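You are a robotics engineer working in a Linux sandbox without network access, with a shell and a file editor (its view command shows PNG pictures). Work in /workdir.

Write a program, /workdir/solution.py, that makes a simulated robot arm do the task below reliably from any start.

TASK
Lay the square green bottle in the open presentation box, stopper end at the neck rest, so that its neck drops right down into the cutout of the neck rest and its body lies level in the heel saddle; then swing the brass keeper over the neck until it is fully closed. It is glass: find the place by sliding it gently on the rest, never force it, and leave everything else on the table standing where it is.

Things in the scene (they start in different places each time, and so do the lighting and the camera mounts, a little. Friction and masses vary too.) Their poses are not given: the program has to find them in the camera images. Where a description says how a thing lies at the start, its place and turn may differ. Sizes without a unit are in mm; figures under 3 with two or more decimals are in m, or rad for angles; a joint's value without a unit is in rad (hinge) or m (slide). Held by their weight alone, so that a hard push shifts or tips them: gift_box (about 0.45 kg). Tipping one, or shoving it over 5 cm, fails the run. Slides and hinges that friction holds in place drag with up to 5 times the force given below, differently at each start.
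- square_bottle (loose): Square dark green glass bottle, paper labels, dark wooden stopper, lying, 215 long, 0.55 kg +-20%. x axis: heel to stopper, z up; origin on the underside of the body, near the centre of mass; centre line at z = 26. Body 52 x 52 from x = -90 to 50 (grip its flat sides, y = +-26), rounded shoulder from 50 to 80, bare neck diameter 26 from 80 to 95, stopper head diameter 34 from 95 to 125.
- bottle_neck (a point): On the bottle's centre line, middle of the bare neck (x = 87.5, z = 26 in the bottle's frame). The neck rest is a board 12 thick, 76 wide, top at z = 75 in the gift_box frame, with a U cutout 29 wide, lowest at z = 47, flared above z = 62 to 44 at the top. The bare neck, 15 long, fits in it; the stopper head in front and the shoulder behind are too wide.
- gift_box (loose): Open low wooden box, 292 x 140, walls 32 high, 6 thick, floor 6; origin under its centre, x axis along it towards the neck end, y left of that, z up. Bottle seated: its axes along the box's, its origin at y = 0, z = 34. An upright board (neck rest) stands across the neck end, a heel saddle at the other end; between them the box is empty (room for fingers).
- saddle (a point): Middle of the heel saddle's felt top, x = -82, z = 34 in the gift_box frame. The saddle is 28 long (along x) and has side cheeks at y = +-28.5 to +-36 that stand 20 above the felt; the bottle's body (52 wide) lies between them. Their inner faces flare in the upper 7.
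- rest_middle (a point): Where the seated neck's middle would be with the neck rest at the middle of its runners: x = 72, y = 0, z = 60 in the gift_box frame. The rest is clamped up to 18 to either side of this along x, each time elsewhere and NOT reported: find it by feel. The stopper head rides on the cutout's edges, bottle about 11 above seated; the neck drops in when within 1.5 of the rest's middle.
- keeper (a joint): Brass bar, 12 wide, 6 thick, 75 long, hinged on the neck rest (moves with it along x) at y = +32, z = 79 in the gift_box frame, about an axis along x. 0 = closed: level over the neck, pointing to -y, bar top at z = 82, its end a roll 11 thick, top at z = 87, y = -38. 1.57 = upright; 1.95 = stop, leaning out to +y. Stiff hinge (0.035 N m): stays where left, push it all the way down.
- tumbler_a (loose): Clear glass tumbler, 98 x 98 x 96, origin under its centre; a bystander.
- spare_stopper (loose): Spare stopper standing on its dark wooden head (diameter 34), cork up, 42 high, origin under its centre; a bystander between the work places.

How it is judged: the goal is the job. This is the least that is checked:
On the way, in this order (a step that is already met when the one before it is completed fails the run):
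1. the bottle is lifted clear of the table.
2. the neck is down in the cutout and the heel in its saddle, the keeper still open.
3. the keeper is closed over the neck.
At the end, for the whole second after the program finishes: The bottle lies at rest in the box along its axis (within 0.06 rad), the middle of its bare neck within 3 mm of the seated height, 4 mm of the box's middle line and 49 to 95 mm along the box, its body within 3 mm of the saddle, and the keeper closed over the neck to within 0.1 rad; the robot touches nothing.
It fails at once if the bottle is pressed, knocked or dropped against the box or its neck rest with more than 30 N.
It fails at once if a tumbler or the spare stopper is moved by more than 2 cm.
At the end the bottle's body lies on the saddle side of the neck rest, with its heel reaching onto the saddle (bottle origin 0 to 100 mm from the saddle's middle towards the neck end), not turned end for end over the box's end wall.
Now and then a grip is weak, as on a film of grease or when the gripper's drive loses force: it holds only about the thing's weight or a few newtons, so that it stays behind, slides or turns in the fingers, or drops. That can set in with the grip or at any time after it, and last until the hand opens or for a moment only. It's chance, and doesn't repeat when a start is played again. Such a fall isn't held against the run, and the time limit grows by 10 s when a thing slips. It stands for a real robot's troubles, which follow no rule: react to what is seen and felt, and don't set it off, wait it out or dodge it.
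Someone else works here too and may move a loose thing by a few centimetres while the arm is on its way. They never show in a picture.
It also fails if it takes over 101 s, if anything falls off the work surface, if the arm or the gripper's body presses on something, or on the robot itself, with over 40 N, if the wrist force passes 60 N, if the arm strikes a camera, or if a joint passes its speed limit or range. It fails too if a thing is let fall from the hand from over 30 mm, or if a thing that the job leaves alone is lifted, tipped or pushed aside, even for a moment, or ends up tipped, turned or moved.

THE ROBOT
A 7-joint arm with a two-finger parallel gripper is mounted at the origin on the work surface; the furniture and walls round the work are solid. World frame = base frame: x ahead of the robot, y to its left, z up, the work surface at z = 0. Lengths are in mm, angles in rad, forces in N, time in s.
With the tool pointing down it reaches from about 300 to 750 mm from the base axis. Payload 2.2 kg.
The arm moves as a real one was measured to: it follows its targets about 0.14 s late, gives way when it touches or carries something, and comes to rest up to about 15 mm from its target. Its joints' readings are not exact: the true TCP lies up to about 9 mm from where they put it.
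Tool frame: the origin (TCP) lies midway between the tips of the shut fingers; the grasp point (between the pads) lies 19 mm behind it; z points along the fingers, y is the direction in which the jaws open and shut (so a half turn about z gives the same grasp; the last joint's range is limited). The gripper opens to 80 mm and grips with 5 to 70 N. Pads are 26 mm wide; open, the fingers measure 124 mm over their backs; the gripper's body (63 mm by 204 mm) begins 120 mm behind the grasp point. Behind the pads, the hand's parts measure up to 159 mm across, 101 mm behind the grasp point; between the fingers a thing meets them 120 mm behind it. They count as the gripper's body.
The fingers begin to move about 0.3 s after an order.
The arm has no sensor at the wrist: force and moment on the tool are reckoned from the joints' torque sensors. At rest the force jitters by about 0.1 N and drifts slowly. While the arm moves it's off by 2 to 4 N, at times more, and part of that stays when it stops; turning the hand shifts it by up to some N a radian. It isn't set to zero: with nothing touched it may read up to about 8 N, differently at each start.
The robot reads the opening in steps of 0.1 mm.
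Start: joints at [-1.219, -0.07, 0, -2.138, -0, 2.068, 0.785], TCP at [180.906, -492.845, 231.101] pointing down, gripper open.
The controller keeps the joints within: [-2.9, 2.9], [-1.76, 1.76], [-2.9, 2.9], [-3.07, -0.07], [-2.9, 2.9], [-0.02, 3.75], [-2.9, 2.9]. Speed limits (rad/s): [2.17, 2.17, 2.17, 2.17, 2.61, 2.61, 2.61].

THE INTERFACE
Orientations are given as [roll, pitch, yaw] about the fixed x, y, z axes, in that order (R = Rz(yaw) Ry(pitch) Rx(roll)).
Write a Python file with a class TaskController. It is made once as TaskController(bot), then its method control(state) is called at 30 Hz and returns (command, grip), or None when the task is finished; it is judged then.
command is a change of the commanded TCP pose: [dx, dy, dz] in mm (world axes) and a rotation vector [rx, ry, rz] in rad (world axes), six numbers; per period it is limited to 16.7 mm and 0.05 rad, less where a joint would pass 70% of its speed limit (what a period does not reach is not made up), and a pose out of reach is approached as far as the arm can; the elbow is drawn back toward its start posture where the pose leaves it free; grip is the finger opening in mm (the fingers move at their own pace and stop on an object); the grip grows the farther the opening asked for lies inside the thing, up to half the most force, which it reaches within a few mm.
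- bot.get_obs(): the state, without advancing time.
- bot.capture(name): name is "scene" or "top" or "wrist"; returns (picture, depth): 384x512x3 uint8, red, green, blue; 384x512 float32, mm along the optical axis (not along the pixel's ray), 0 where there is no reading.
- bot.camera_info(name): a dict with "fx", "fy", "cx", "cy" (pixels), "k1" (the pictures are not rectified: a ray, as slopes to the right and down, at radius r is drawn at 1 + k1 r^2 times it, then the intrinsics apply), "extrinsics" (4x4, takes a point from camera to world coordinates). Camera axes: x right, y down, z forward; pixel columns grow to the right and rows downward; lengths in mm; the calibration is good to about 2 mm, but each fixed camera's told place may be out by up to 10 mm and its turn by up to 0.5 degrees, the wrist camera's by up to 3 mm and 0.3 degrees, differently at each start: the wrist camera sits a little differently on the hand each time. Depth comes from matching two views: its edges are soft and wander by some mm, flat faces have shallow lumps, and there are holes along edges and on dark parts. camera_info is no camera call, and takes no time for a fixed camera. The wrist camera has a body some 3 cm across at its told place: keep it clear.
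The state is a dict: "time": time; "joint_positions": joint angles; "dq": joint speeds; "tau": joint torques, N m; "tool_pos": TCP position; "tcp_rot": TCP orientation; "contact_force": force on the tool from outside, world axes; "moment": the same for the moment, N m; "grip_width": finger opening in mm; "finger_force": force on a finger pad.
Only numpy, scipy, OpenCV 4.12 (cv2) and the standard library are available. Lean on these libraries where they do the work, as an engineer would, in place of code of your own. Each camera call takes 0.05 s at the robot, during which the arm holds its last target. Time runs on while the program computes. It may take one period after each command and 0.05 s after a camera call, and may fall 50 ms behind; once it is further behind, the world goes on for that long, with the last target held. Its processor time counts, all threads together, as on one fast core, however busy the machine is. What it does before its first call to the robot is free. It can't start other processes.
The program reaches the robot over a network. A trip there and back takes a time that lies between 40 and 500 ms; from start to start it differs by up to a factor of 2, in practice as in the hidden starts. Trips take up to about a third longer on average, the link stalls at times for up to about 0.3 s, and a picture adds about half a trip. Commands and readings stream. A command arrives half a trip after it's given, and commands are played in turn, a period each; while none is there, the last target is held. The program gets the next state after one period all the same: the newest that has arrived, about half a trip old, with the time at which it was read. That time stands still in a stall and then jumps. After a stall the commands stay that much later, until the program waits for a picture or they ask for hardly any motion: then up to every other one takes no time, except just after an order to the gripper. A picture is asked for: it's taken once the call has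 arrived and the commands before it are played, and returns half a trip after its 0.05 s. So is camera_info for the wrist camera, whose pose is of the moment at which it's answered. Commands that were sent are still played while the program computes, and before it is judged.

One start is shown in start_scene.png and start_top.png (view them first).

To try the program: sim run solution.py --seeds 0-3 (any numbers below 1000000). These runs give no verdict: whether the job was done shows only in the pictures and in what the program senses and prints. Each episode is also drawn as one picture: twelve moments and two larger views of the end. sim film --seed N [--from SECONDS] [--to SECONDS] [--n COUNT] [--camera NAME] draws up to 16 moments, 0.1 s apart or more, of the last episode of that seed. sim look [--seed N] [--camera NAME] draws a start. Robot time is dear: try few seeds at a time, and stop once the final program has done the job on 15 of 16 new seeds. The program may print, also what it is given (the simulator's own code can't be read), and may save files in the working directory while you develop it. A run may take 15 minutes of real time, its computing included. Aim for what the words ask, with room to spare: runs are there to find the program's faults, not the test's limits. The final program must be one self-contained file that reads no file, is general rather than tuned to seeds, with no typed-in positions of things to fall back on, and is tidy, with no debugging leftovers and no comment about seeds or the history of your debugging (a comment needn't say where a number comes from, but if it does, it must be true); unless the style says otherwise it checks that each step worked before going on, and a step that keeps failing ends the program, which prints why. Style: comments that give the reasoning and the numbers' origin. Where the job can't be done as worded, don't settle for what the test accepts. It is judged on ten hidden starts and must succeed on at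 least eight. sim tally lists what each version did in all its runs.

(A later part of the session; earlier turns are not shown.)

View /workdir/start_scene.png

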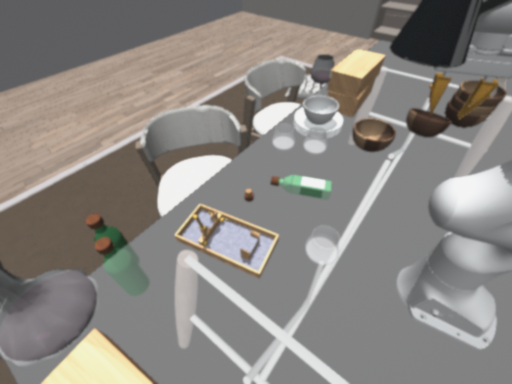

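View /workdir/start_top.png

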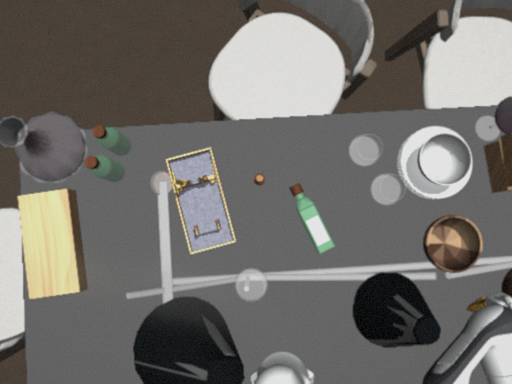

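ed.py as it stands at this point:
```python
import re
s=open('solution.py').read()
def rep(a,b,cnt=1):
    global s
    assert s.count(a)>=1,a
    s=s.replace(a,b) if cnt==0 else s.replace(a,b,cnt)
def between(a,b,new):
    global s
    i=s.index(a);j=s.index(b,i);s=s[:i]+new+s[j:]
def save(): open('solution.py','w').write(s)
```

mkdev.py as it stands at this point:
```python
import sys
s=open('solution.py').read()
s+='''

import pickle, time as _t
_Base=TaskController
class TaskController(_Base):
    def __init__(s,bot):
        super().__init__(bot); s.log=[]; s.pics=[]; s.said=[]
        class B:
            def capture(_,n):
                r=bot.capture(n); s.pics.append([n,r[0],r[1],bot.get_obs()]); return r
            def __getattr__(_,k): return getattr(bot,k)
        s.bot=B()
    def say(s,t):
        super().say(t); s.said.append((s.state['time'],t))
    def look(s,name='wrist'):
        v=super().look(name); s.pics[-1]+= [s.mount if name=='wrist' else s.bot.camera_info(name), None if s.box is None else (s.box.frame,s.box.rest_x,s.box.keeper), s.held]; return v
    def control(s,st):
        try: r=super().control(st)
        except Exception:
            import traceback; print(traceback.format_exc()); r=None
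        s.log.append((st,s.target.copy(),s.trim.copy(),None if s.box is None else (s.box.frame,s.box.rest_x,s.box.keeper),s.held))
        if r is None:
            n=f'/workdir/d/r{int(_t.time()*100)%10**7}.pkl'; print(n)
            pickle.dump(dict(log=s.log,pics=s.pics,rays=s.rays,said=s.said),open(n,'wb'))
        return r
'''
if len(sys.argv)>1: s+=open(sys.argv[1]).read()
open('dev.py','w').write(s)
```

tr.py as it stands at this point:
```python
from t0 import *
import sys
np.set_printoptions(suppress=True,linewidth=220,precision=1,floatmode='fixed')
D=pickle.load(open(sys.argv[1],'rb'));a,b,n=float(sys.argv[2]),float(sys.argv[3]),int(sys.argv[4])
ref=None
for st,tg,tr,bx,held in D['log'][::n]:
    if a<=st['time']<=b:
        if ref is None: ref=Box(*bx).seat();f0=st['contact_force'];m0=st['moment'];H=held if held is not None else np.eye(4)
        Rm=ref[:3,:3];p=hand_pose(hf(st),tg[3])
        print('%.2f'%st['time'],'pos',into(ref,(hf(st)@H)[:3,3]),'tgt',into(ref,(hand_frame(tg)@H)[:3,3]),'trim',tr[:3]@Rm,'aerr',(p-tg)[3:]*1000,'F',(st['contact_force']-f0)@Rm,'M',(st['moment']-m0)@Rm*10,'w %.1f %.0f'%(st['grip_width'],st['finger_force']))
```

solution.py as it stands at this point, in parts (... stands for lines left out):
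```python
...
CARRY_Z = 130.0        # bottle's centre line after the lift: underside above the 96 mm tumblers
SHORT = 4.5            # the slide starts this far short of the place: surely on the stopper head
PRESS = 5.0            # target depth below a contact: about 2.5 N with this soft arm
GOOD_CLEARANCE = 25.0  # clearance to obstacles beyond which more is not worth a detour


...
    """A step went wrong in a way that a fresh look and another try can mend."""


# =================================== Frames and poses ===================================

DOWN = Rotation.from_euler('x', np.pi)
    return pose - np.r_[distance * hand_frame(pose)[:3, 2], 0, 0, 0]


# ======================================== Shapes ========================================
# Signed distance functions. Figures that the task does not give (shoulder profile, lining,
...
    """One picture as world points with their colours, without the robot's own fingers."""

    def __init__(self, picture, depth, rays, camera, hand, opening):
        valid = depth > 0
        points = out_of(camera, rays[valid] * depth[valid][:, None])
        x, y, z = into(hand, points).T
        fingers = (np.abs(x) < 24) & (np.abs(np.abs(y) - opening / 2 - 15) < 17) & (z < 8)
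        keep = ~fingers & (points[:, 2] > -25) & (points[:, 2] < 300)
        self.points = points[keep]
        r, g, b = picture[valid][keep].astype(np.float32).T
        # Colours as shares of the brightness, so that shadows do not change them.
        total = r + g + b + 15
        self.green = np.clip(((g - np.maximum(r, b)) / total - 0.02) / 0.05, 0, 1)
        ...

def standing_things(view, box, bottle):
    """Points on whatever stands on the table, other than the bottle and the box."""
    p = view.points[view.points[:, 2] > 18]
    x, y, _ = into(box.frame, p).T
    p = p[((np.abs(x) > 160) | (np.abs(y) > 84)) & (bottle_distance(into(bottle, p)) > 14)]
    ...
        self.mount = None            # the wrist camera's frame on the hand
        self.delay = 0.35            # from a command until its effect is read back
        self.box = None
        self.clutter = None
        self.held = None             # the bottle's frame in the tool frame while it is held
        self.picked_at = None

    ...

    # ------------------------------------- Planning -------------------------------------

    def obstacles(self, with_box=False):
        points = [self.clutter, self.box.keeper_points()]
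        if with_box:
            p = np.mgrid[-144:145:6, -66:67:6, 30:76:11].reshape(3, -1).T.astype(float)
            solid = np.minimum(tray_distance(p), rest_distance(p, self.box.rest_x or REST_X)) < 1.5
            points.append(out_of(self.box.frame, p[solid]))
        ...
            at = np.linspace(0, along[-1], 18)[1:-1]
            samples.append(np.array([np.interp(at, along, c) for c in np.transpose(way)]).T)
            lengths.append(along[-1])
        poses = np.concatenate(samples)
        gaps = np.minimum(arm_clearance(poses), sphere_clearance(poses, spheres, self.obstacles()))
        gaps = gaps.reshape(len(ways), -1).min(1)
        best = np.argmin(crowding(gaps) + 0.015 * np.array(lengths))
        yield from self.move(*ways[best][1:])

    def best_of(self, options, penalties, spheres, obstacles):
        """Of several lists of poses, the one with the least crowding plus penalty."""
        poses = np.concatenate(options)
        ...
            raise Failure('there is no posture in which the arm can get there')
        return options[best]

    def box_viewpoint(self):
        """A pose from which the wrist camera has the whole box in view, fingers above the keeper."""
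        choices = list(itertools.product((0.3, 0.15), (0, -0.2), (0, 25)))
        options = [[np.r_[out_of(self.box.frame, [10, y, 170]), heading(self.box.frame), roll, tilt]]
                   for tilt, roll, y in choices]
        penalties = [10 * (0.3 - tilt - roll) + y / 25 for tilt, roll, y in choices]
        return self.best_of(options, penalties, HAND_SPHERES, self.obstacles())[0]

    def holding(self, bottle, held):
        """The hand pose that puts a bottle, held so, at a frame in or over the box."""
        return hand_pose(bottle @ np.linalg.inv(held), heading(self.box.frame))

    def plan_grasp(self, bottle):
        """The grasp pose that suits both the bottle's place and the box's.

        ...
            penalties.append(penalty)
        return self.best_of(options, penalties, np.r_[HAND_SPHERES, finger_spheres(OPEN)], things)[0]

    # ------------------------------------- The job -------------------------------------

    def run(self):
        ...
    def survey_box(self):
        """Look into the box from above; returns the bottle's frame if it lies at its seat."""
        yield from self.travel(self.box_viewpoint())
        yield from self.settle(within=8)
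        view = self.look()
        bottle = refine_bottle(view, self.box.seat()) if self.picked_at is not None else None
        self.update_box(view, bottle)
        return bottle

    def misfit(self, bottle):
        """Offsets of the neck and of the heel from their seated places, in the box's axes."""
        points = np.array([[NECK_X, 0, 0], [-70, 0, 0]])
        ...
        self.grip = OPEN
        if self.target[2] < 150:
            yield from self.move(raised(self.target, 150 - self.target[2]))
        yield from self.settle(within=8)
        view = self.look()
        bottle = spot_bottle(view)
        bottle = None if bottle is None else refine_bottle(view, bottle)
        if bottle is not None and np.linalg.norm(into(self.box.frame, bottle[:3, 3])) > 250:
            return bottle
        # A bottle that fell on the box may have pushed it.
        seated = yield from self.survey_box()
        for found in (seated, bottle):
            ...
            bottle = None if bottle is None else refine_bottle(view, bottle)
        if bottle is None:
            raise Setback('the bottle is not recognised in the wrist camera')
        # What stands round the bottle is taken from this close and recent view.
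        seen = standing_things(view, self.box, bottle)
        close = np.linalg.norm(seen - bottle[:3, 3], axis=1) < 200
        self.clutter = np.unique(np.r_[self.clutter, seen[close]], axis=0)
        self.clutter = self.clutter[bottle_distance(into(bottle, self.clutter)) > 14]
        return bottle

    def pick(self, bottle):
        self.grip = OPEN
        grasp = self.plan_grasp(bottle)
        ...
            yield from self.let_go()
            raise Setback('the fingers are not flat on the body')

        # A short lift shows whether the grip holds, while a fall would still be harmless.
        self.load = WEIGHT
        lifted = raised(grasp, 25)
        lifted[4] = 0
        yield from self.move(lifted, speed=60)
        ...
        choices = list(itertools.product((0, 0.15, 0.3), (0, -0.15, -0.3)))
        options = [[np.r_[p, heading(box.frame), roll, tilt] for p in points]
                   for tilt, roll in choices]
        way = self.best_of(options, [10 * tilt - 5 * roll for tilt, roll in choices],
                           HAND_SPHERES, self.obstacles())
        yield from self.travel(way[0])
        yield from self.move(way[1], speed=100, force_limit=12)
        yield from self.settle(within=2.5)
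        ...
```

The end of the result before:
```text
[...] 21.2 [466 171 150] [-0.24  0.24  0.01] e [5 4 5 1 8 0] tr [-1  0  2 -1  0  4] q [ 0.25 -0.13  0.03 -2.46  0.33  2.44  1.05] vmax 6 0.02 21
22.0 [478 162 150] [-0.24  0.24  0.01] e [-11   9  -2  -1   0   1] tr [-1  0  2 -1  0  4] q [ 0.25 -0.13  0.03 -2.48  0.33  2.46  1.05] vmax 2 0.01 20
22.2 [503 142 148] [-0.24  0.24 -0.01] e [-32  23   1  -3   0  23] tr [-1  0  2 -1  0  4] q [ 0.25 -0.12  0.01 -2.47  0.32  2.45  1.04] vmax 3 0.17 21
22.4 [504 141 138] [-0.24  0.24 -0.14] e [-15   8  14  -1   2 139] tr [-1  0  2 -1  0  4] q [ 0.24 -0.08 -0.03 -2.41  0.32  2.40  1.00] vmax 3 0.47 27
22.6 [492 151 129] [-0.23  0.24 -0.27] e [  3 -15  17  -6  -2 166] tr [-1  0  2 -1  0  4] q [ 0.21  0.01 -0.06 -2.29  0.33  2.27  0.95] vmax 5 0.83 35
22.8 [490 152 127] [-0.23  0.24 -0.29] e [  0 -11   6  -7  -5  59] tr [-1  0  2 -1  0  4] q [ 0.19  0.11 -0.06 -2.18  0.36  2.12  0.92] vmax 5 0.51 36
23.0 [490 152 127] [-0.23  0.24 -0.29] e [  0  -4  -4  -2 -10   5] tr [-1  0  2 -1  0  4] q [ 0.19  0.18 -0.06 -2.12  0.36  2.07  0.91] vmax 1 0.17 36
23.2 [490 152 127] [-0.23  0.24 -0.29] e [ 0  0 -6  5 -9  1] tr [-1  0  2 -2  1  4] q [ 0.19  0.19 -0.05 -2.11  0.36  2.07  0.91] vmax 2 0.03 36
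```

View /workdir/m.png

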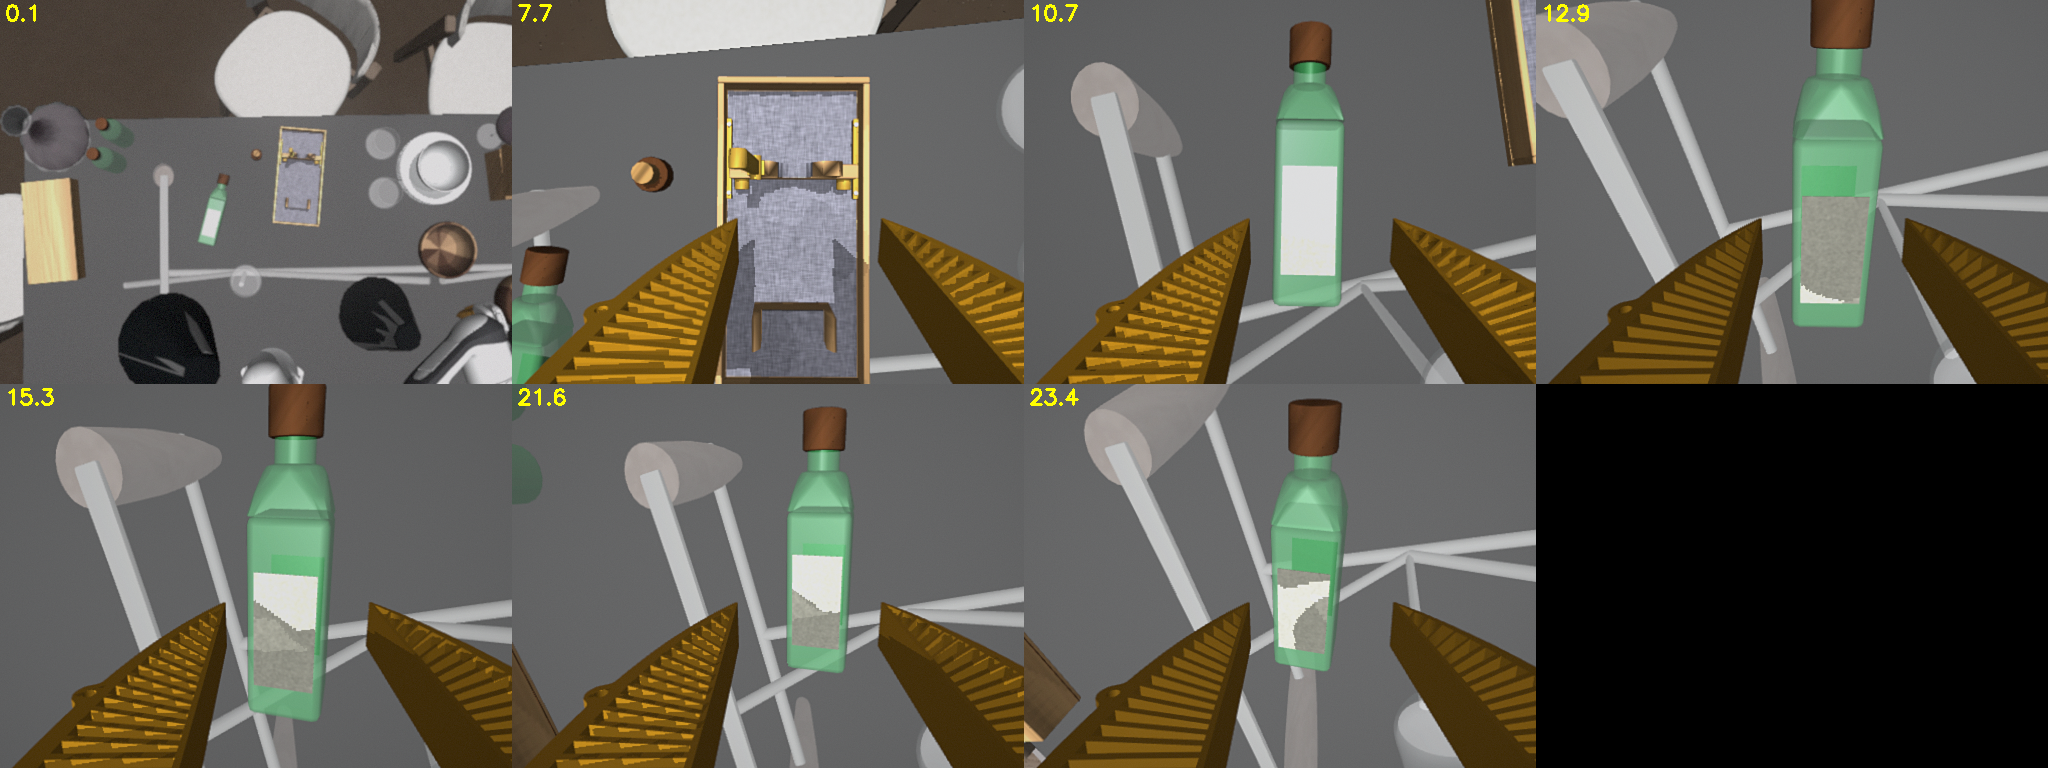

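```bash
cd /workdir; cat > e2.py <<'E'
from ed import *
between("        valid = depth > 0\n","        # Colours as shares",'''        points = out_of(camera, rays.reshape(-1, 3) * depth.reshape(-1, 1))
        x, y, z = into(hand, points).T
        fingers = (np.abs(x) < 24) & (np.abs(np.abs(y) - opening / 2 - 20) < 21) & (z < 6)
        # Depth is smeared across edges, so the pixels next to the fingers are left out too.
        fingers = ndimage.maximum_filter(fingers.reshape(depth.shape) & (depth > 0), 9)
        keep = ((depth > 0) & ~fingers).ravel() & (points[:, 2] > -25) & (points[:, 2] < 300)
        self.points = points[keep]
        self.area = (depth.ravel()[keep] * (rays[0, 1, 0] - rays[0, 0, 0])) ** 2   # of each pixel
        r, g, b = picture.reshape(-1, 3)[keep].astype(np.float32).T
''')
between("    p = view.points[view.points[:, 2] > 18]","# =========================",'''    p, area = view.points[view.points[:, 2] > 18], view.area[view.points[:, 2] > 18]
    x, y, _ = into(box.frame, p).T
    other = ((np.abs(x) > 160) | (np.abs(y) > 84)) & (bottle_distance(into(bottle, p)) > 14)
    # One point per 10 mm cube that holds a real piece of surface, not just an edge's smear.
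    cubes = np.rint(p[other] / 10).astype(int)
    _, first, index = np.unique(cubes @ [10 ** 6, 10 ** 3, 1], True, True)
    return cubes[first[np.bincount(index, area[other]) > 25]] * 10.0


def grasp_frame(tilt, roll=0.0, skew=0.0):
    """The hand in the bottle's frame, high enough for the fingertips to miss the table by 5 mm."""
    return hand_frame([GRASP_X, 0, 3 + 30 * abs(roll), skew, roll, tilt]) @ frame([0, 0, PAD_DEPTH])


def grasp_pose(bottle, tilt, roll=0.0, skew=0.0):
    # Joint 7 allows yaws from 2.1 rad right to 3.7 rad left of the bearing: pi/4 is the middle.
    middle = np.arctan2(bottle[1, 3], bottle[0, 3]) + np.pi / 4
    return hand_pose(bottle @ grasp_frame(tilt, roll, skew), middle)


def option_gaps(options, spheres, obstacles):
    """The tightest gap for each of several equally long lists of poses.

    Things that the hand passes are seen close up, so they may come 12 mm nearer than the lamps.
    """
    poses = np.concatenate(options)
    gaps = np.minimum(arm_clearance(poses), sphere_clearance(poses, spheres, obstacles) + 12)
    return gaps.reshape(len(options), -1).min(1)


def best_option(options, penalties, spheres, obstacles):
    """Index of the list of poses with the least crowding plus penalty."""
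    gaps = option_gaps(options, spheres, obstacles)
    best = np.argmin(crowding(gaps) + penalties)
    if gaps[best] < -12:
        raise Setback('there is no posture in which the arm can get there')
    return best


''')
between("    def best_of(","    def box_viewpoint","")
rep("return self.best_of(options, penalties, HAND_SPHERES, self.obstacles())[0]","return options[best_option(options, penalties, HAND_SPHERES, self.obstacles())][0]")
rep('''        way = self.best_of(options, [10 * tilt - 5 * roll for tilt, roll in choices],
                           HAND_SPHERES, self.obstacles())
''','''        penalties = [10 * tilt - 5 * roll for tilt, roll in choices]
        way = options[best_option(options, penalties, HAND_SPHERES, self.obstacles())]
''')
rep('''        points = [self.clutter, self.box.keeper_points()]
        if with_box:
''','''        """Tree of points to keep clear of; for work low down, with the box and the latest view."""
        points = [self.clutter, self.box.keeper_points()]
        if low:
            points.append(self.round_bottle)
''')
rep("def obstacles(self, with_box=False)","def obstacles(self, low=False)")
rep("        self.clutter = None\n","        self.clutter = None          # what stands on the table, from the overhead picture\n        self.round_bottle = np.zeros((0, 3))   # the same from the last close look at the bottle\n")
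between("        # What stands round the bottle is taken","        return bottle\n\n    def pick",'''        seen = standing_things(view, self.box, bottle)
        self.round_bottle = seen[np.linalg.norm(seen - bottle[:3, 3], axis=1) < 250]
''')
between("    def plan_grasp(","    # ------------------------------------- The job",'''    def tilt_penalties(self):
        """How well each tilt of the grasp suits the work at the box.

        Tilt is free to choose, as the pads stay flat on the glass. About 0.3 gives the best
        view of neck and rest, but the forearm must also miss the lamp.
        """
        stations = [self.box.seat(dz=dz) for dz in (0, 35, OVER_KEEPER - SEATED_Z)]
        poses = [self.holding(s, np.linalg.inv(grasp_frame(t))) for t in TILTS for s in stations]
        gaps = arm_clearance(np.array(poses)).reshape(len(TILTS), -1).min(1)
        penalties = crowding(gaps) + 8 * np.abs(np.array(TILTS) - 0.3)
        return dict(zip(TILTS, penalties - penalties.min()))

    def plan_grasp(self, bottle):
        """A grasp pose, with the wrist camera on the stopper's side, and whether it is square.

        Close to the lamp, or at the yaws that joint 7 cannot reach, the hand has to be rolled or
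        skewed against the flat sides. Such a grip is only good for shifting the bottle, which
        costs time, so it is chosen only if a square one would come within 5 mm of something.
        """
        choices = [(tilt, 0, 0) for tilt in TILTS]
        penalties = list(self.tilt_penalties().values())
        if bottle[2, 3] < 38:   # on the table
            for tilt, roll, skew in itertools.product(TILTS, (0, -0.12, 0.12, -0.24, 0.24),
                                                      (0, -0.15, 0.15, -0.3, 0.3, -0.42, 0.42)):
                if 0 < abs(roll) + abs(skew) < 0.45:
                    choices.append((tilt, roll, skew))
                    penalties.append(crowding(5) + 20 * (abs(roll) + abs(skew)) + abs(tilt - 0.3))
        poses = [grasp_pose(bottle, *choice) for choice in choices]
        options = [[p, backed_off(p, 60), backed_off(p, 115)] for p in poses]
        best = best_option(options, penalties, np.r_[HAND_SPHERES, finger_spheres(OPEN)],
                           self.obstacles(low=True))
        return poses[best], best < len(TILTS)

    def plan_shift(self, bottle, grasp):
        """Hand pose at the end of a short, free shift that allows a square grasp afterwards."""
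        things = self.obstacles(low=True)
        spheres = np.r_[HAND_SPHERES, finger_spheres(OPEN)]
        tilt_penalties = list(self.tilt_penalties().values())
        held = np.linalg.inv(hand_frame(grasp)) @ bottle
        carried = np.c_[out_of(held, BOTTLE_SPHERES[:, :3]), BOTTLE_SPHERES[:, 3]]
        ends, costs, regrasps = [], [], []
        for dx, dy, turn in itertools.product((0, -45, 45), (0, 40, 80, -40),
                                              (0, -0.3, 0.3, -0.6, 0.6)):
            end = grasp + [dx, dy, 0, turn, 0, 0]
            room = sphere_clearance(np.linspace(grasp, end, 5)[1:], carried, things).min()
            ends.append(end)
            costs.append(2 * crowding(room) + np.hypot(dx, dy) / 40 + 3 * abs(turn))
            poses = [grasp_pose(hand_frame(end) @ held, tilt) for tilt in TILTS]
            regrasps += [[p, backed_off(p, 115)] for p in poses]
        regrasp_costs = crowding(option_gaps(regrasps, spheres, things)).reshape(len(ends), -1)
        costs += (regrasp_costs + tilt_penalties).min(1)
        return ends[best_option([[end] for end in ends], costs, spheres, things)]

''')
between("    def pick(self","        # A short lift shows",'''    def grip_bottle(self, bottle):
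        """Close the fingers on the bottle; returns its frame and whether the grip is square."""
        self.grip = OPEN
        grasp, square = self.plan_grasp(bottle)
        # Come down in stages, and to the grasp only once the bottle has kept its place between
        # two pictures, as someone may move it. At 60 mm the fingertips are still above it.
        yield from self.approach(grasp, 115)
        for stage in range(5):
            yield from self.settle(within=8 if stage == 0 else 3)
            before, bottle = bottle, self.measure_bottle(bottle)
            shift, turn = difference(before, bottle)
            if stage > 0 and shift < 6 and turn < 0.05:
                grasp = hand_pose(bottle @ np.linalg.inv(before) @ hand_frame(grasp), grasp[3])
                break
            grasp, square = self.plan_grasp(bottle)
            yield from self.approach(grasp, 60)
        else:
            raise Setback('the bottle does not keep its place')
        yield from self.move(backed_off(grasp, 48), grasp, speed=70, force_limit=12)
        yield from self.settle(within=2.5, timeout=1, force_limit=12)
        yield from self.set_fingers(HOLD)
        width = self.state['grip_width']
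        self.say(f"gripped at {width:.1f} mm with {self.state['finger_force']:.0f} N")
        if width < 47 or (square and width > 55):
            yield from self.let_go()
            raise Setback('the fingers are not flat on the body')
        self.picked_at, self.load = grasp, WEIGHT
        self.held = np.linalg.inv(self.hand()) @ bottle
        return bottle, square

    def approach(self, grasp, distance):
        """Go to a distance from the grasp: straight if it is close by, else by way of above."""
        change = np.abs(backed_off(grasp, distance) - self.target)
        if change[:2].max() > 70 or change[3:].max() > 0.7:
            if self.target[2] < grasp[2] + 95:
                yield from self.move(raised(self.target, 55))
            yield from self.travel(backed_off(grasp, 115))
        yield from self.move(backed_off(grasp, distance))

    def pick(self, bottle):
        bottle, square = yield from self.grip_bottle(bottle)
        for _ in range(2):
            if square:
                break
            self.say('no square grip is possible here: shifting the bottle first')
            end = self.plan_shift(bottle, self.picked_at)
            bottle = hand_frame(end) @ self.held
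            yield from self.move(raised(self.picked_at, 10), raised(end, 10), speed=70, force_limit=12)
            yield from self.move(raised(end, -1), speed=25)
            yield from self.wait(self.delay)
            yield from self.let_go()
            bottle, square = yield from self.grip_bottle(bottle)
        if not square:
            raise Setback('the bottle cannot be gripped squarely')

''')
between("        self.load = WEIGHT\n        lifted","        yield from self.settle(within=8)\n        now","        yield from self.move(raised(self.picked_at, 25), speed=60)\n")
between("        poses = np.concatenate(samples)\n","        best = np.argmin(crowding(gaps) + 0.015","        gaps = option_gaps(samples, spheres, self.obstacles())\n")
rep("GOOD_CLEARANCE =","TILTS = (0.45, 0.3, 0.15, 0.0, -0.15, -0.3)   # of the hand against the bottle\nGOOD_CLEARANCE =")
save()
E
python3 e2.py; python3 mkdev.py; sim run dev.py --seeds 6 | tee o.txt; python3 tr.py $(grep -o 'd/r.*pkl' o.txt) 21 36 5
```

```text
seed 6: ran (48.19 s, 1.81 s of it while the program computed)
  peaks (forces smoothed over 0.04 s; joint_speed as a share of its limit): {'wrist_N': 7.85, 'joint_speed': 0.51}
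  printed:
    [ 15.7 s] gripped at 50.3 mm with 35 N
    [ 20.4 s] over the box: bottle slid 0.2 mm, turned 0.001 rad; box off by 1.3 mm
    [ 24.4 s] over the box: bottle slid 0.1 mm, turned 0.003 rad; box off by 1.6 mm
    [ 28.4 s] resting at [-3.8 -2.   8.9] mm, [ 1.9  1.3 -0.5] N
    [ 30.2 s] slid to [-1.2 -1.   5.8] mm, [-1.7 -2.9  0.6] N
    [ 31.6 s] lowered to [ 0.2 -1.1  0.9] mm, [-4.5 -1.3  4.4] N
    [ 31.8 s] misfit [[0.6, 1.4, 1.5], [0.6, 0.3, 0.3]]
    [ 35.2 s] seated; neck and heel are off by [[-0.3, 0.2, -0.2], [-0.3, 1.4, 0.2]] mm
    [ 43.8 s] keeper pressed with [-0.6  0.4  5. ] N
    [ 46.6 s] done: the bottle is seated and the keeper closed
    /workdir/d/r2399356.pkl
seed 6 drawn, picture: /workdir/pics/film_10_6.png
1 run
21.00 pos [ -9.6  -0.1 120.5] tgt [ -3.9  -0.3 109.5] trim [-1.1  1.7  4.8] aerr [  0.2   0.0 -16.5] F [0.0 0.0 0.0] M [0.0 0.0 0.0] w 50.3 35
21.17 pos [ -7.8   3.0 117.5] tgt [-4.1 -0.2 91.5] trim [-1.1  1.7  4.8] aerr [ 2.8  3.8 -8.0] F [1.3 1.9 1.1] M [ 2.6 -1.9  0.4] w 50.3 35
21.33 pos [ -9.4   4.4 104.3] tgt [-4.2 -0.1 73.2] trim [-1.1  1.7  4.8] aerr [ 4.4  7.0 -2.9] F [ 0.8  0.7 -0.0] M [ 1.1 -1.0  1.2] w 50.3 35
21.50 pos [-11.3   4.3  85.1] tgt [-4.3 -0.1 54.8] trim [-1.1  1.7  4.8] aerr [ 4.4  6.9 -3.9] F [-0.2  0.9  2.0] M [-1.9  2.7 -0.5] w 50.3 35
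21.67 pos [-11.8   4.3  65.7] tgt [-4.4 -0.0 39.9] trim [-1.1  1.7  4.8] aerr [ 4.1  5.6 -5.2] F [ 0.2  1.6 -0.2] M [ 2.2  0.3 -0.1] w 50.3 35
21.83 pos [-11.8   4.7  47.6] tgt [-4.5 -0.0 33.3] trim [-1.1  1.7  4.8] aerr [  4.0   2.5 -12.4] F [ 1.4  2.1 -1.4] M [ 4.5 -2.2  1.1] w 50.3 35
22.00 pos [-11.9   3.3  33.7] tgt [-4.5  0.0 33.0] trim [-1.1  1.7  4.8] aerr [  2.9   0.1 -16.1] F [ 1.5  2.3 -1.8] M [ 4.9 -2.7  0.9] w 50.3 35
22.17 pos [-12.2   2.0  27.7] tgt [-4.5  0.0 33.0] trim [-1.1  1.7  4.8] aerr [  2.1  -1.6 -18.5] F [-0.3  1.7  0.2] M [ 1.4  1.7 -1.4] w 50.3 35
22.33 pos [-11.4   2.0  28.0] tgt [-4.5  0.0 33.0] trim [-0.2  1.5  5.5] aerr [  1.6  -0.4 -17.2] F [-1.1  2.3  0.3] M [ 3.3  2.3 -2.8] w 50.3 35
22.49 pos [-10.5   2.1  28.5] tgt [-4.5  0.0 33.0] trim [1.8 0.8 6.9] aerr [  1.4   0.7 -15.6] F [-1.2  1.2 -0.9] M [ 2.6  2.0 -2.0] w 50.3 35
22.67 pos [-9.1  1.6 29.5] tgt [-4.5  0.0 33.0] trim [3.5 0.2 8.2] aerr [  0.2   1.5 -11.7] F [-0.2  2.5 -3.4] M [ 8.6 -1.3 -1.5] w 50.3 35
22.83 pos [-7.3  0.3 30.8] tgt [-4.5  0.0 33.0] trim [ 4.6 -0.0  9.0] aerr [-2.0  2.0 -7.0] F [ 0.0  2.6 -0.4] M [ 4.5  0.6 -1.5] w 50.3 35
22.99 pos [-5.7 -0.0 32.0] tgt [-4.5  0.0 33.0] trim [ 5.2 -0.0  9.5] aerr [-0.8  1.2 -3.2] F [-0.9  1.4  0.3] M [ 1.7  2.6 -2.3] w 50.3 35
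23.17 pos [-4.4  2.9 32.8] tgt [-4.5  0.0 33.0] trim [ 5.3 -0.5  9.6] aerr [10.5 -3.1 -0.2] F [ 0.8  0.5 -0.5] M [ 1.3 -0.8  1.1] w 50.3 35
23.33 pos [-4.3  2.6 32.8] tgt [-4.5  0.0 33.0] trim [ 5.2 -1.5  9.7] aerr [ 8.4 -1.8  0.2] F [ 0.1 -0.2 -0.2] M [-0.6  0.7  1.0] w 50.3 35
23.50 pos [-4.7 -2.5 32.7] tgt [-4.5  0.0 33.0] trim [ 5.3 -1.4  9.8] aerr [-1.0 -0.9  0.1] F [-1.4  0.6 -1.1] M [ 2.1  2.7 -2.3] w 50.3 35
23.67 pos [-4.8 -2.5 32.6] tgt [-4.5  0.0 33.0] trim [ 5.4 -0.4  9.9] aerr [-3.8  0.4 -0.0] F [0.4 0.1 0.0] M [-0.4  0.4  0.2] w 50.3 35
23.83 pos [-4.4  3.7 32.5] tgt [-4.5  0.0 33.0] trim [ 5.4 -0.7 10.0] aerr [ 1.0  1.4 -0.4] F [ 1.2  2.6 -1.5] M [ 6.1 -2.0  0.6] w 50.3 35
24.00 pos [-4.4  4.5 32.5] tgt [-4.5  0.0 33.0] trim [ 5.3 -2.3 10.2] aerr [ 1.7  2.2 -0.4] F [ 1.6  1.5 -1.4] M [ 3.9 -2.6  2.2] w 50.3 35
24.17 pos [-4.7 -2.0 32.7] tgt [-4.5  0.0 33.0] trim [ 5.3 -2.4 10.3] aerr [-5.5  1.3  0.1] F [0.2 1.5 0.2] M [ 1.8  0.8 -0.8] w 50.3 35
24.71 pos [-4.2  3.2 32.9] tgt [-4.8  1.5 33.0] trim [ 5.4 -2.1 10.3] aerr [0.5 3.4 0.8] F [ 1.1  0.1 -1.0] M [ 1.2 -1.6  1.5] w 50.3 35
24.88 pos [-4.2  2.7 33.0] tgt [-4.8  1.5 32.5] trim [ 5.4 -2.1 10.3] aerr [0.5 2.0 0.8] F [ 1.4 -0.6 -1.0] M [-0.4 -1.8  2.3] w 50.3 35
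25.04 pos [-3.7  2.4 33.5] tgt [-4.8  1.5 31.8] trim [ 5.4 -2.1 10.3] aerr [ 1.6 -1.5  2.4] F [0.6 0.9 0.4] M [0.6 0.2 0.9] w 50.3 35
25.21 pos [-3.4  0.6 33.8] tgt [-4.8  1.4 28.6] trim [ 5.4 -2.1 10.3] aerr [-1.1 -1.0  4.3] F [0.6 1.7 1.1] M [ 1.3  0.9 -0.2] w 50.3 35
25.38 pos [-3.6 -0.6 33.4] tgt [-4.8  1.4 23.1] trim [ 5.4 -2.1 10.3] aerr [-2.0 -0.6  7.9] F [1.2 2.4 1.0] M [ 2.7 -0.3 -0.1] w 50.3 35
25.52 pos [-4.5  0.9 31.3] tgt [-4.8  1.4 17.8] trim [ 5.4 -2.1 10.3] aerr [ 0.4 -0.6  8.2] F [ 1.8  2.1 -0.8] M [ 5.2 -3.0  0.7] w 50.3 35
25.70 pos [-5.6  2.4 25.5] tgt [-4.8  1.4 14.9] trim [ 5.4 -2.1 10.3] aerr [1.0 0.6 2.9] F [0.6 1.6 0.5] M [1.6 0.3 0.4] w 50.3 35
25.88 pos [-6.2  0.6 19.3] tgt [-4.8  1.4 14.5] trim [ 5.4 -2.1 10.3] aerr [-0.7  0.1  0.6] F [0.7 1.5 0.1] M [1.9 0.1 0.0] w 50.3 35
26.01 pos [-6.3 -0.1 16.6] tgt [-4.8  1.4 14.5] trim [ 5.4 -2.1 10.3] aerr [-1.4 -0.3 -0.5] F [-0.4 -0.1 -0.9] M [ 0.1  1.4 -0.4] w 50.3 35
26.21 pos [-5.7  1.7 16.1] tgt [-4.8  1.4 14.5] trim [ 5.4 -2.1 10.3] aerr [ 1.7 -0.0  0.4] F [ 0.5  1.0 -1.4] M [ 2.6 -0.7 -0.8] w 50.3 35
26.38 pos [-5.3  2.0 16.5] tgt [-4.8  1.4 14.5] trim [ 5.5 -2.2  9.8] aerr [ 2.1 -0.0  1.5] F [ 0.7  0.1 -0.3] M [-0.2 -0.4  0.4] w 50.3 35
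26.52 pos [-5.2  1.9 16.5] tgt [-4.8  1.4 14.5] trim [ 5.7 -2.4  9.1] aerr [ 2.0 -0.1  1.6] F [ 0.7  0.3 -0.4] M [ 0.8 -0.4  0.7] w 50.3 35
26.71 pos [-5.2  1.5 16.5] tgt [-4.8  1.4 14.5] trim [ 5.8 -2.5  8.5] aerr [ 1.4 -0.1  1.6] F [1.2 0.8 0.0] M [ 0.9 -1.0  1.4] w 50.3 35
26.88 pos [-5.4  1.1 16.2] tgt [-4.8  1.4 14.5] trim [ 5.9 -2.4  7.9] aerr [ 0.6 -0.0  1.1] F [0.7 1.6 0.4] M [2.0 0.0 0.0] w 50.3 35
27.04 pos [-5.4  1.5 15.6] tgt [-4.8  1.4 14.5] trim [ 6.1 -2.4  7.5] aerr [1.3 0.2 0.3] F [-0.2 -0.9  1.0] M [-3.6  1.4 -0.7] w 50.3 35
27.21 pos [-5.1  1.4 15.5] tgt [-4.8  1.4 12.8] trim [ 6.3 -2.4  7.4] aerr [1.1 0.2 0.7] F [ 0.2 -1.0  1.0] M [-3.3  0.8  0.4] w 50.3 35
27.37 pos [-4.9  1.4 15.3] tgt [-4.8  1.4 11.2] trim [ 6.3 -2.4  7.4] aerr [0.5 0.3 0.9] F [ 0.1 -0.6  1.6] M [-3.3  1.1  0.2] w 50.3 35
27.54 pos [-4.6  0.9 14.6] tgt [-4.8  1.4  9.6] trim [ 6.3 -2.3  7.4] aerr [-0.7  0.9  2.0] F [0.9 0.9 1.4] M [-0.2 -0.4  0.2] w 50.3 35
27.71 pos [-4.3  0.0 13.4] tgt [-4.8  1.4  8.0] trim [ 6.1 -2.0  7.4] aerr [-2.9  1.9  3.2] F [-0.3  0.3  0.4] M [ 0.2  1.1 -1.2] w 50.3 35
27.88 pos [-3.9 -0.1 12.5] tgt [-4.8  1.4  6.4] trim [ 5.9 -1.5  7.4] aerr [ 0.0 -0.5  4.8] F [-0.7 -0.5  1.3] M [-1.6  1.7 -1.4] w 50.3 35
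28.04 pos [-3.6  0.2 12.3] tgt [-4.8  1.4  5.5] trim [ 5.6 -1.1  7.4] aerr [ 2.8 -4.4  5.1] F [-0.6 -1.5  2.5] M [-4.7  1.8 -1.1] w 50.3 35
28.21 pos [-3.6 -0.2 12.0] tgt [-4.8  1.4  5.5] trim [ 5.2 -0.7  7.4] aerr [ 2.4 -4.6  5.2] F [-0.1 -0.1  0.9] M [-1.9  0.9 -1.1] w 50.3 35
28.38 pos [-4.1 -0.6  8.9] tgt [-4.8  1.4  5.5] trim [ 5.0 -0.1  7.4] aerr [ 1.0 -3.3  3.6] F [2.6 1.3 0.2] M [ 1.8 -5.2  0.9] w 50.3 35
28.54 pos [-4.1 -0.6  7.5] tgt [-4.4  1.4  5.5] trim [4.8 0.6 7.4] aerr [ 0.6 -2.7  3.5] F [ 2.4  0.6 -1.5] M [ 2.6 -6.2  0.8] w 50.3 35
28.71 pos [-4.0 -0.6  7.5] tgt [-3.8  1.4  5.5] trim [4.5 1.2 7.4] aerr [ 0.7 -2.6  3.6] F [ 1.4 -0.2 -2.4] M [ 1.1 -3.4  0.5] w 50.3 35
28.88 pos [-3.8 -0.4  7.1] tgt [-3.2  1.4  5.5] trim [4.3 1.8 7.4] aerr [ 1.0 -2.2  0.6] F [ 0.7 -2.1 -1.1] M [-5.2 -1.1  0.7] w 50.3 35
29.03 pos [-3.6 -0.3  6.9] tgt [-2.6  1.4  5.5] trim [4.3 2.3 7.5] aerr [ 1.2 -1.7 -2.7] F [ 0.1 -3.4 -1.0] M [-8.6  0.6  0.4] w 50.3 35
29.20 pos [-3.6 -0.3  6.7] tgt [-2.0  1.4  5.5] trim [4.4 2.8 7.5] aerr [ 1.2 -1.6 -2.9] F [ 0.2 -3.6 -0.7] M [-8.7 -0.5  0.2] w 50.3 35
29.38 pos [-3.6 -0.3  6.7] tgt [-1.5  1.4  5.5] trim [4.7 3.4 7.5] aerr [ 1.2 -1.7 -2.9] F [ 0.1 -3.6 -0.7] M [-8.9 -0.0  0.3] w 50.3 35
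29.54 pos [-3.5 -0.3  6.6] tgt [-0.9  1.4  5.5] trim [5.1 3.9 7.5] aerr [ 1.0 -1.6 -3.0] F [-0.1 -3.5 -0.7] M [-8.6  0.7  0.4] w 50.3 35
29.70 pos [-3.4 -0.3  6.5] tgt [-0.3  1.5  5.5] trim [5.7 4.4 7.4] aerr [ 0.2 -1.3 -3.2] F [ 0.4 -4.1 -0.5] M [-9.7  0.0  1.9] w 50.3 35
29.88 pos [-3.1 -0.3  6.2] tgt [0.3 1.5 5.5] trim [6.4 5.0 7.4] aerr [-0.0 -1.2 -3.3] F [-0.3 -4.1  0.5] M [-11.9   2.6   1.0] w 50.3 35
30.04 pos [-2.6 -0.2  5.9] tgt [0.8 1.5 5.5] trim [7.1 5.5 7.4] aerr [ 0.2 -1.2 -3.4] F [-0.7 -2.3  0.7] M [-8.9  3.2 -0.7] w 50.3 35
30.19 pos [-1.8  0.5  5.6] tgt [1.4 1.5 5.5] trim [7.8 5.8 7.4] aerr [-0.8 -0.4 -3.2] F [-1.1 -2.8  0.6] M [-10.1   4.1  -1.8] w 50.3 35
30.38 pos [-0.6  0.8  5.3] tgt [1.0 1.5 3.6] trim [7.9 5.9 7.4] aerr [-2.4  0.4 -2.9] F [-1.2 -5.3  0.1] M [-13.9   4.0  -0.5] w 50.3 35
30.53 pos [-0.0  0.8  5.1] tgt [0.6 1.5 1.7] trim [7.9 5.9 7.4] aerr [-2.3  0.4 -2.8] F [-2.0 -2.7  1.7] M [-9.7  5.8 -1.9] w 50.3 35
30.69 pos [-0.1  0.7  5.0] tgt [ 0.3  1.4 -0.2] trim [7.9 5.9 7.4] aerr [-3.0  1.6 -2.9] F [-1.4 -2.2  1.6] M [-7.8  3.6 -0.8] w 50.3 35
30.84 pos [0.1 0.6 4.6] tgt [-0.1  1.4 -2.1] trim [7.9 5.9 7.4] aerr [-3.8  2.8 -2.3] F [-2.0 -1.9  2.3] M [-7.7  5.8  0.0] w 50.3 35
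31.04 pos [-0.1  0.6  3.2] tgt [-0.5  1.4 -4.0] trim [7.9 5.9 7.4] aerr [-3.0  1.6  1.9] F [-2.3 -0.8  2.9] M [-6.3  5.7 -3.4] w 50.3 35
31.21 pos [-0.2  0.5  1.6] tgt [-0.8  1.4 -5.5] trim [7.9 5.9 7.4] aerr [-0.8 -0.4  4.4] F [-2.9 -0.6  2.1] M [-4.0  5.9 -5.0] w 50.3 35
31.38 pos [-0.2  0.5 -0.0] tgt [-0.8  1.4 -5.5] trim [7.9 5.9 7.4] aerr [-1.6 -0.4  4.3] F [-3.6 -1.3  5.2] M [-6.6  7.2 -5.4] w 50.3 35
31.54 pos [-0.2  0.5 -0.0] tgt [-0.8  1.4 -5.5] trim [7.9 5.9 7.4] aerr [-1.6 -0.4  4.3] F [-4.1 -1.5  4.8] M [-6.6  7.9 -5.8] w 50.3 35
32.07 pos [-0.2  0.4 -0.0] tgt [-0.2  0.4 -0.0] trim [7.9 5.9 7.4] aerr [-0.0  0.0 -0.0] F [-4.3 -1.4  4.6] M [-6.3  8.1 -5.9] w 50.3 35
32.23 pos [-0.2  0.4 -0.0] tgt [-0.2  0.4 -0.0] trim [7.9 5.9 7.4] aerr [-0.2  0.1  0.0] F [-4.2 -1.3  4.7] M [-5.9  8.1 -5.4] w 50.3 35
32.40 pos [-0.2  0.4 -0.0] tgt [-0.2  0.4 -0.0] trim [7.9 5.9 7.4] aerr [-0.6  0.2 -0.0] F [-4.1 -1.2  4.5] M [-5.7  8.0 -5.4] w 50.9 22
32.57 pos [2.4 3.3 1.7] tgt [-0.2  0.4 -0.0] trim [7.9 5.9 7.4] aerr [4.1 0.8 5.8] F [0.5 1.7 5.2] M [ 3.5 -5.0 -0.3] w 64.4 0
32.73 pos [3.2 5.1 2.2] tgt [-0.2  0.4 -0.0] trim [7.9 5.9 7.4] aerr [6.4 1.5 7.1] F [-0.1  0.8  5.8] M [ 1.5 -3.7 -0.7] w 77.1 0
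32.89 pos [3.2 5.1 2.2] tgt [-0.2  0.4 -0.0] trim [7.9 5.9 7.4] aerr [5.8 1.7 7.1] F [0.2 1.6 5.5] M [ 3.1 -4.2 -0.5] w 78.0 0
33.04 pos [3.2 5.1 2.2] tgt [-1.3  0.5  3.5] trim [7.9 5.9 7.4] aerr [5.8 1.7 7.1] F [0.2 1.3 5.2] M [ 2.9 -4.4 -0.5] w 78.0 0
33.23 pos [3.3 5.1 2.5] tgt [-5.1  0.5 15.6] trim [7.9 5.9 7.4] aerr [5.7 1.7 7.6] F [0.1 1.2 5.0] M [ 2.7 -4.0 -0.4] w 78.0 0
33.39 pos [5.2 5.0 7.2] tgt [-11.1   0.5  34.3] trim [7.9 5.9 7.4] aerr [-0.1  3.4 14.6] F [1.2 1.4 5.8] M [ 1.7 -5.2  0.8] w 78.0 0
33.57 pos [ 5.5  5.8 20.9] tgt [-16.1   0.6  49.9] trim [7.9 5.9 7.4] aerr [-4.0  5.3 16.3] F [1.1 1.7 5.5] M [ 2.6 -5.1  0.3] w 78.0 0
33.73 pos [ 2.3  6.4 40.9] tgt [-18.3   0.6  56.8] trim [7.9 5.9 7.4] aerr [-3.0  6.8 17.3] F [0.8 1.8 6.1] M [ 2.7 -4.8 -0.0] w 78.0 0
33.89 pos [-2.6  6.5 56.8] tgt [-17.9   0.6  57.8] trim [7.9 5.9 7.4] aerr [-2.8  7.7 20.3] F [1.6 0.7 6.0] M [ 1.4 -6.6  1.8] w 78.0 0
34.07 pos [-6.7  6.6 63.5] tgt [-8.3 -0.2 70.6] trim [7.9 5.9 7.4] aerr [-2.5  6.4 25.9] F [2.0 1.7 5.9] M [ 3.0 -7.1  2.2] w 78.0 0
34.23 pos [-7.9  6.6 64.2] tgt [12.5 -1.9 98.2] trim [7.9 5.9 7.4] aerr [-2.1  4.1 27.5] F [1.9 1.4 3.3] M [ 4.5 -8.0  3.5] w 78.0 0
34.40 pos [ 2.7  6.6 78.4] tgt [ 27.2  -3.1 117.8] trim [7.9 5.9 7.4] aerr [-2.7  6.6 16.7] F [0.8 2.1 4.8] M [ 3.2 -4.8  0.8] w 78.0 0
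34.57 pos [ 24.3   5.6 108.0] tgt [ 30.3  -3.4 122.0] trim [7.9 5.9 7.4] aerr [-2.9 10.2 15.1] F [-0.6  1.4  4.8] M [ 4.3 -3.6 -2.4] w 78.0 0
34.73 pos [ 37.3   4.3 128.0] tgt [ 30.3  -3.4 122.0] trim [7.9 5.9 7.4] aerr [-1.8 10.9 18.3] F [0.4 1.3 7.0] M [ 1.8 -4.4 -1.1] w 78.0 0
34.89 pos [ 39.0   3.8 130.8] tgt [ 30.3  -3.4 122.0] trim [7.9 5.9 7.4] aerr [-1.4 10.2 18.4] F [-1.2  0.4  3.1] M [ 4.1 -3.3 -1.9] w 78.0 0
35.46 pos [ 34.7   2.7 126.1] tgt [ 30.7  -2.9 122.0] trim [6.0 4.1 5.5] aerr [-1.0  9.2 11.4] F [0.4 2.9 4.7] M [ 6.3 -5.5 -1.0] w 78.0 0
35.62 pos [ 34.7   2.6 126.1] tgt [ 38.1   5.9 121.6] trim [6.0 4.1 5.5] aerr [ 0.1 28.7 51.9] F [0.5 2.1 4.5] M [ 5.3 -5.5 -0.5] w 78.0 0
35.79 pos [ 33.3   2.7 125.0] tgt [ 53.6  24.6 120.7] trim [6.0 4.1 5.5] aerr [  1.5  57.9 118.6] F [-0.1  0.1  4.8] M [ 1.7 -5.5  0.0] w 78.0 0
35.95 pos [ 37.8  15.1 125.9] tgt [ 70.6  45.1 119.6] trim [6.0 4.1 5.5] aerr [  0.3  77.9 151.1] F [-1.8  0.9  5.8] M [ 2.5 -3.8 -3.1] w 68.0 0
```

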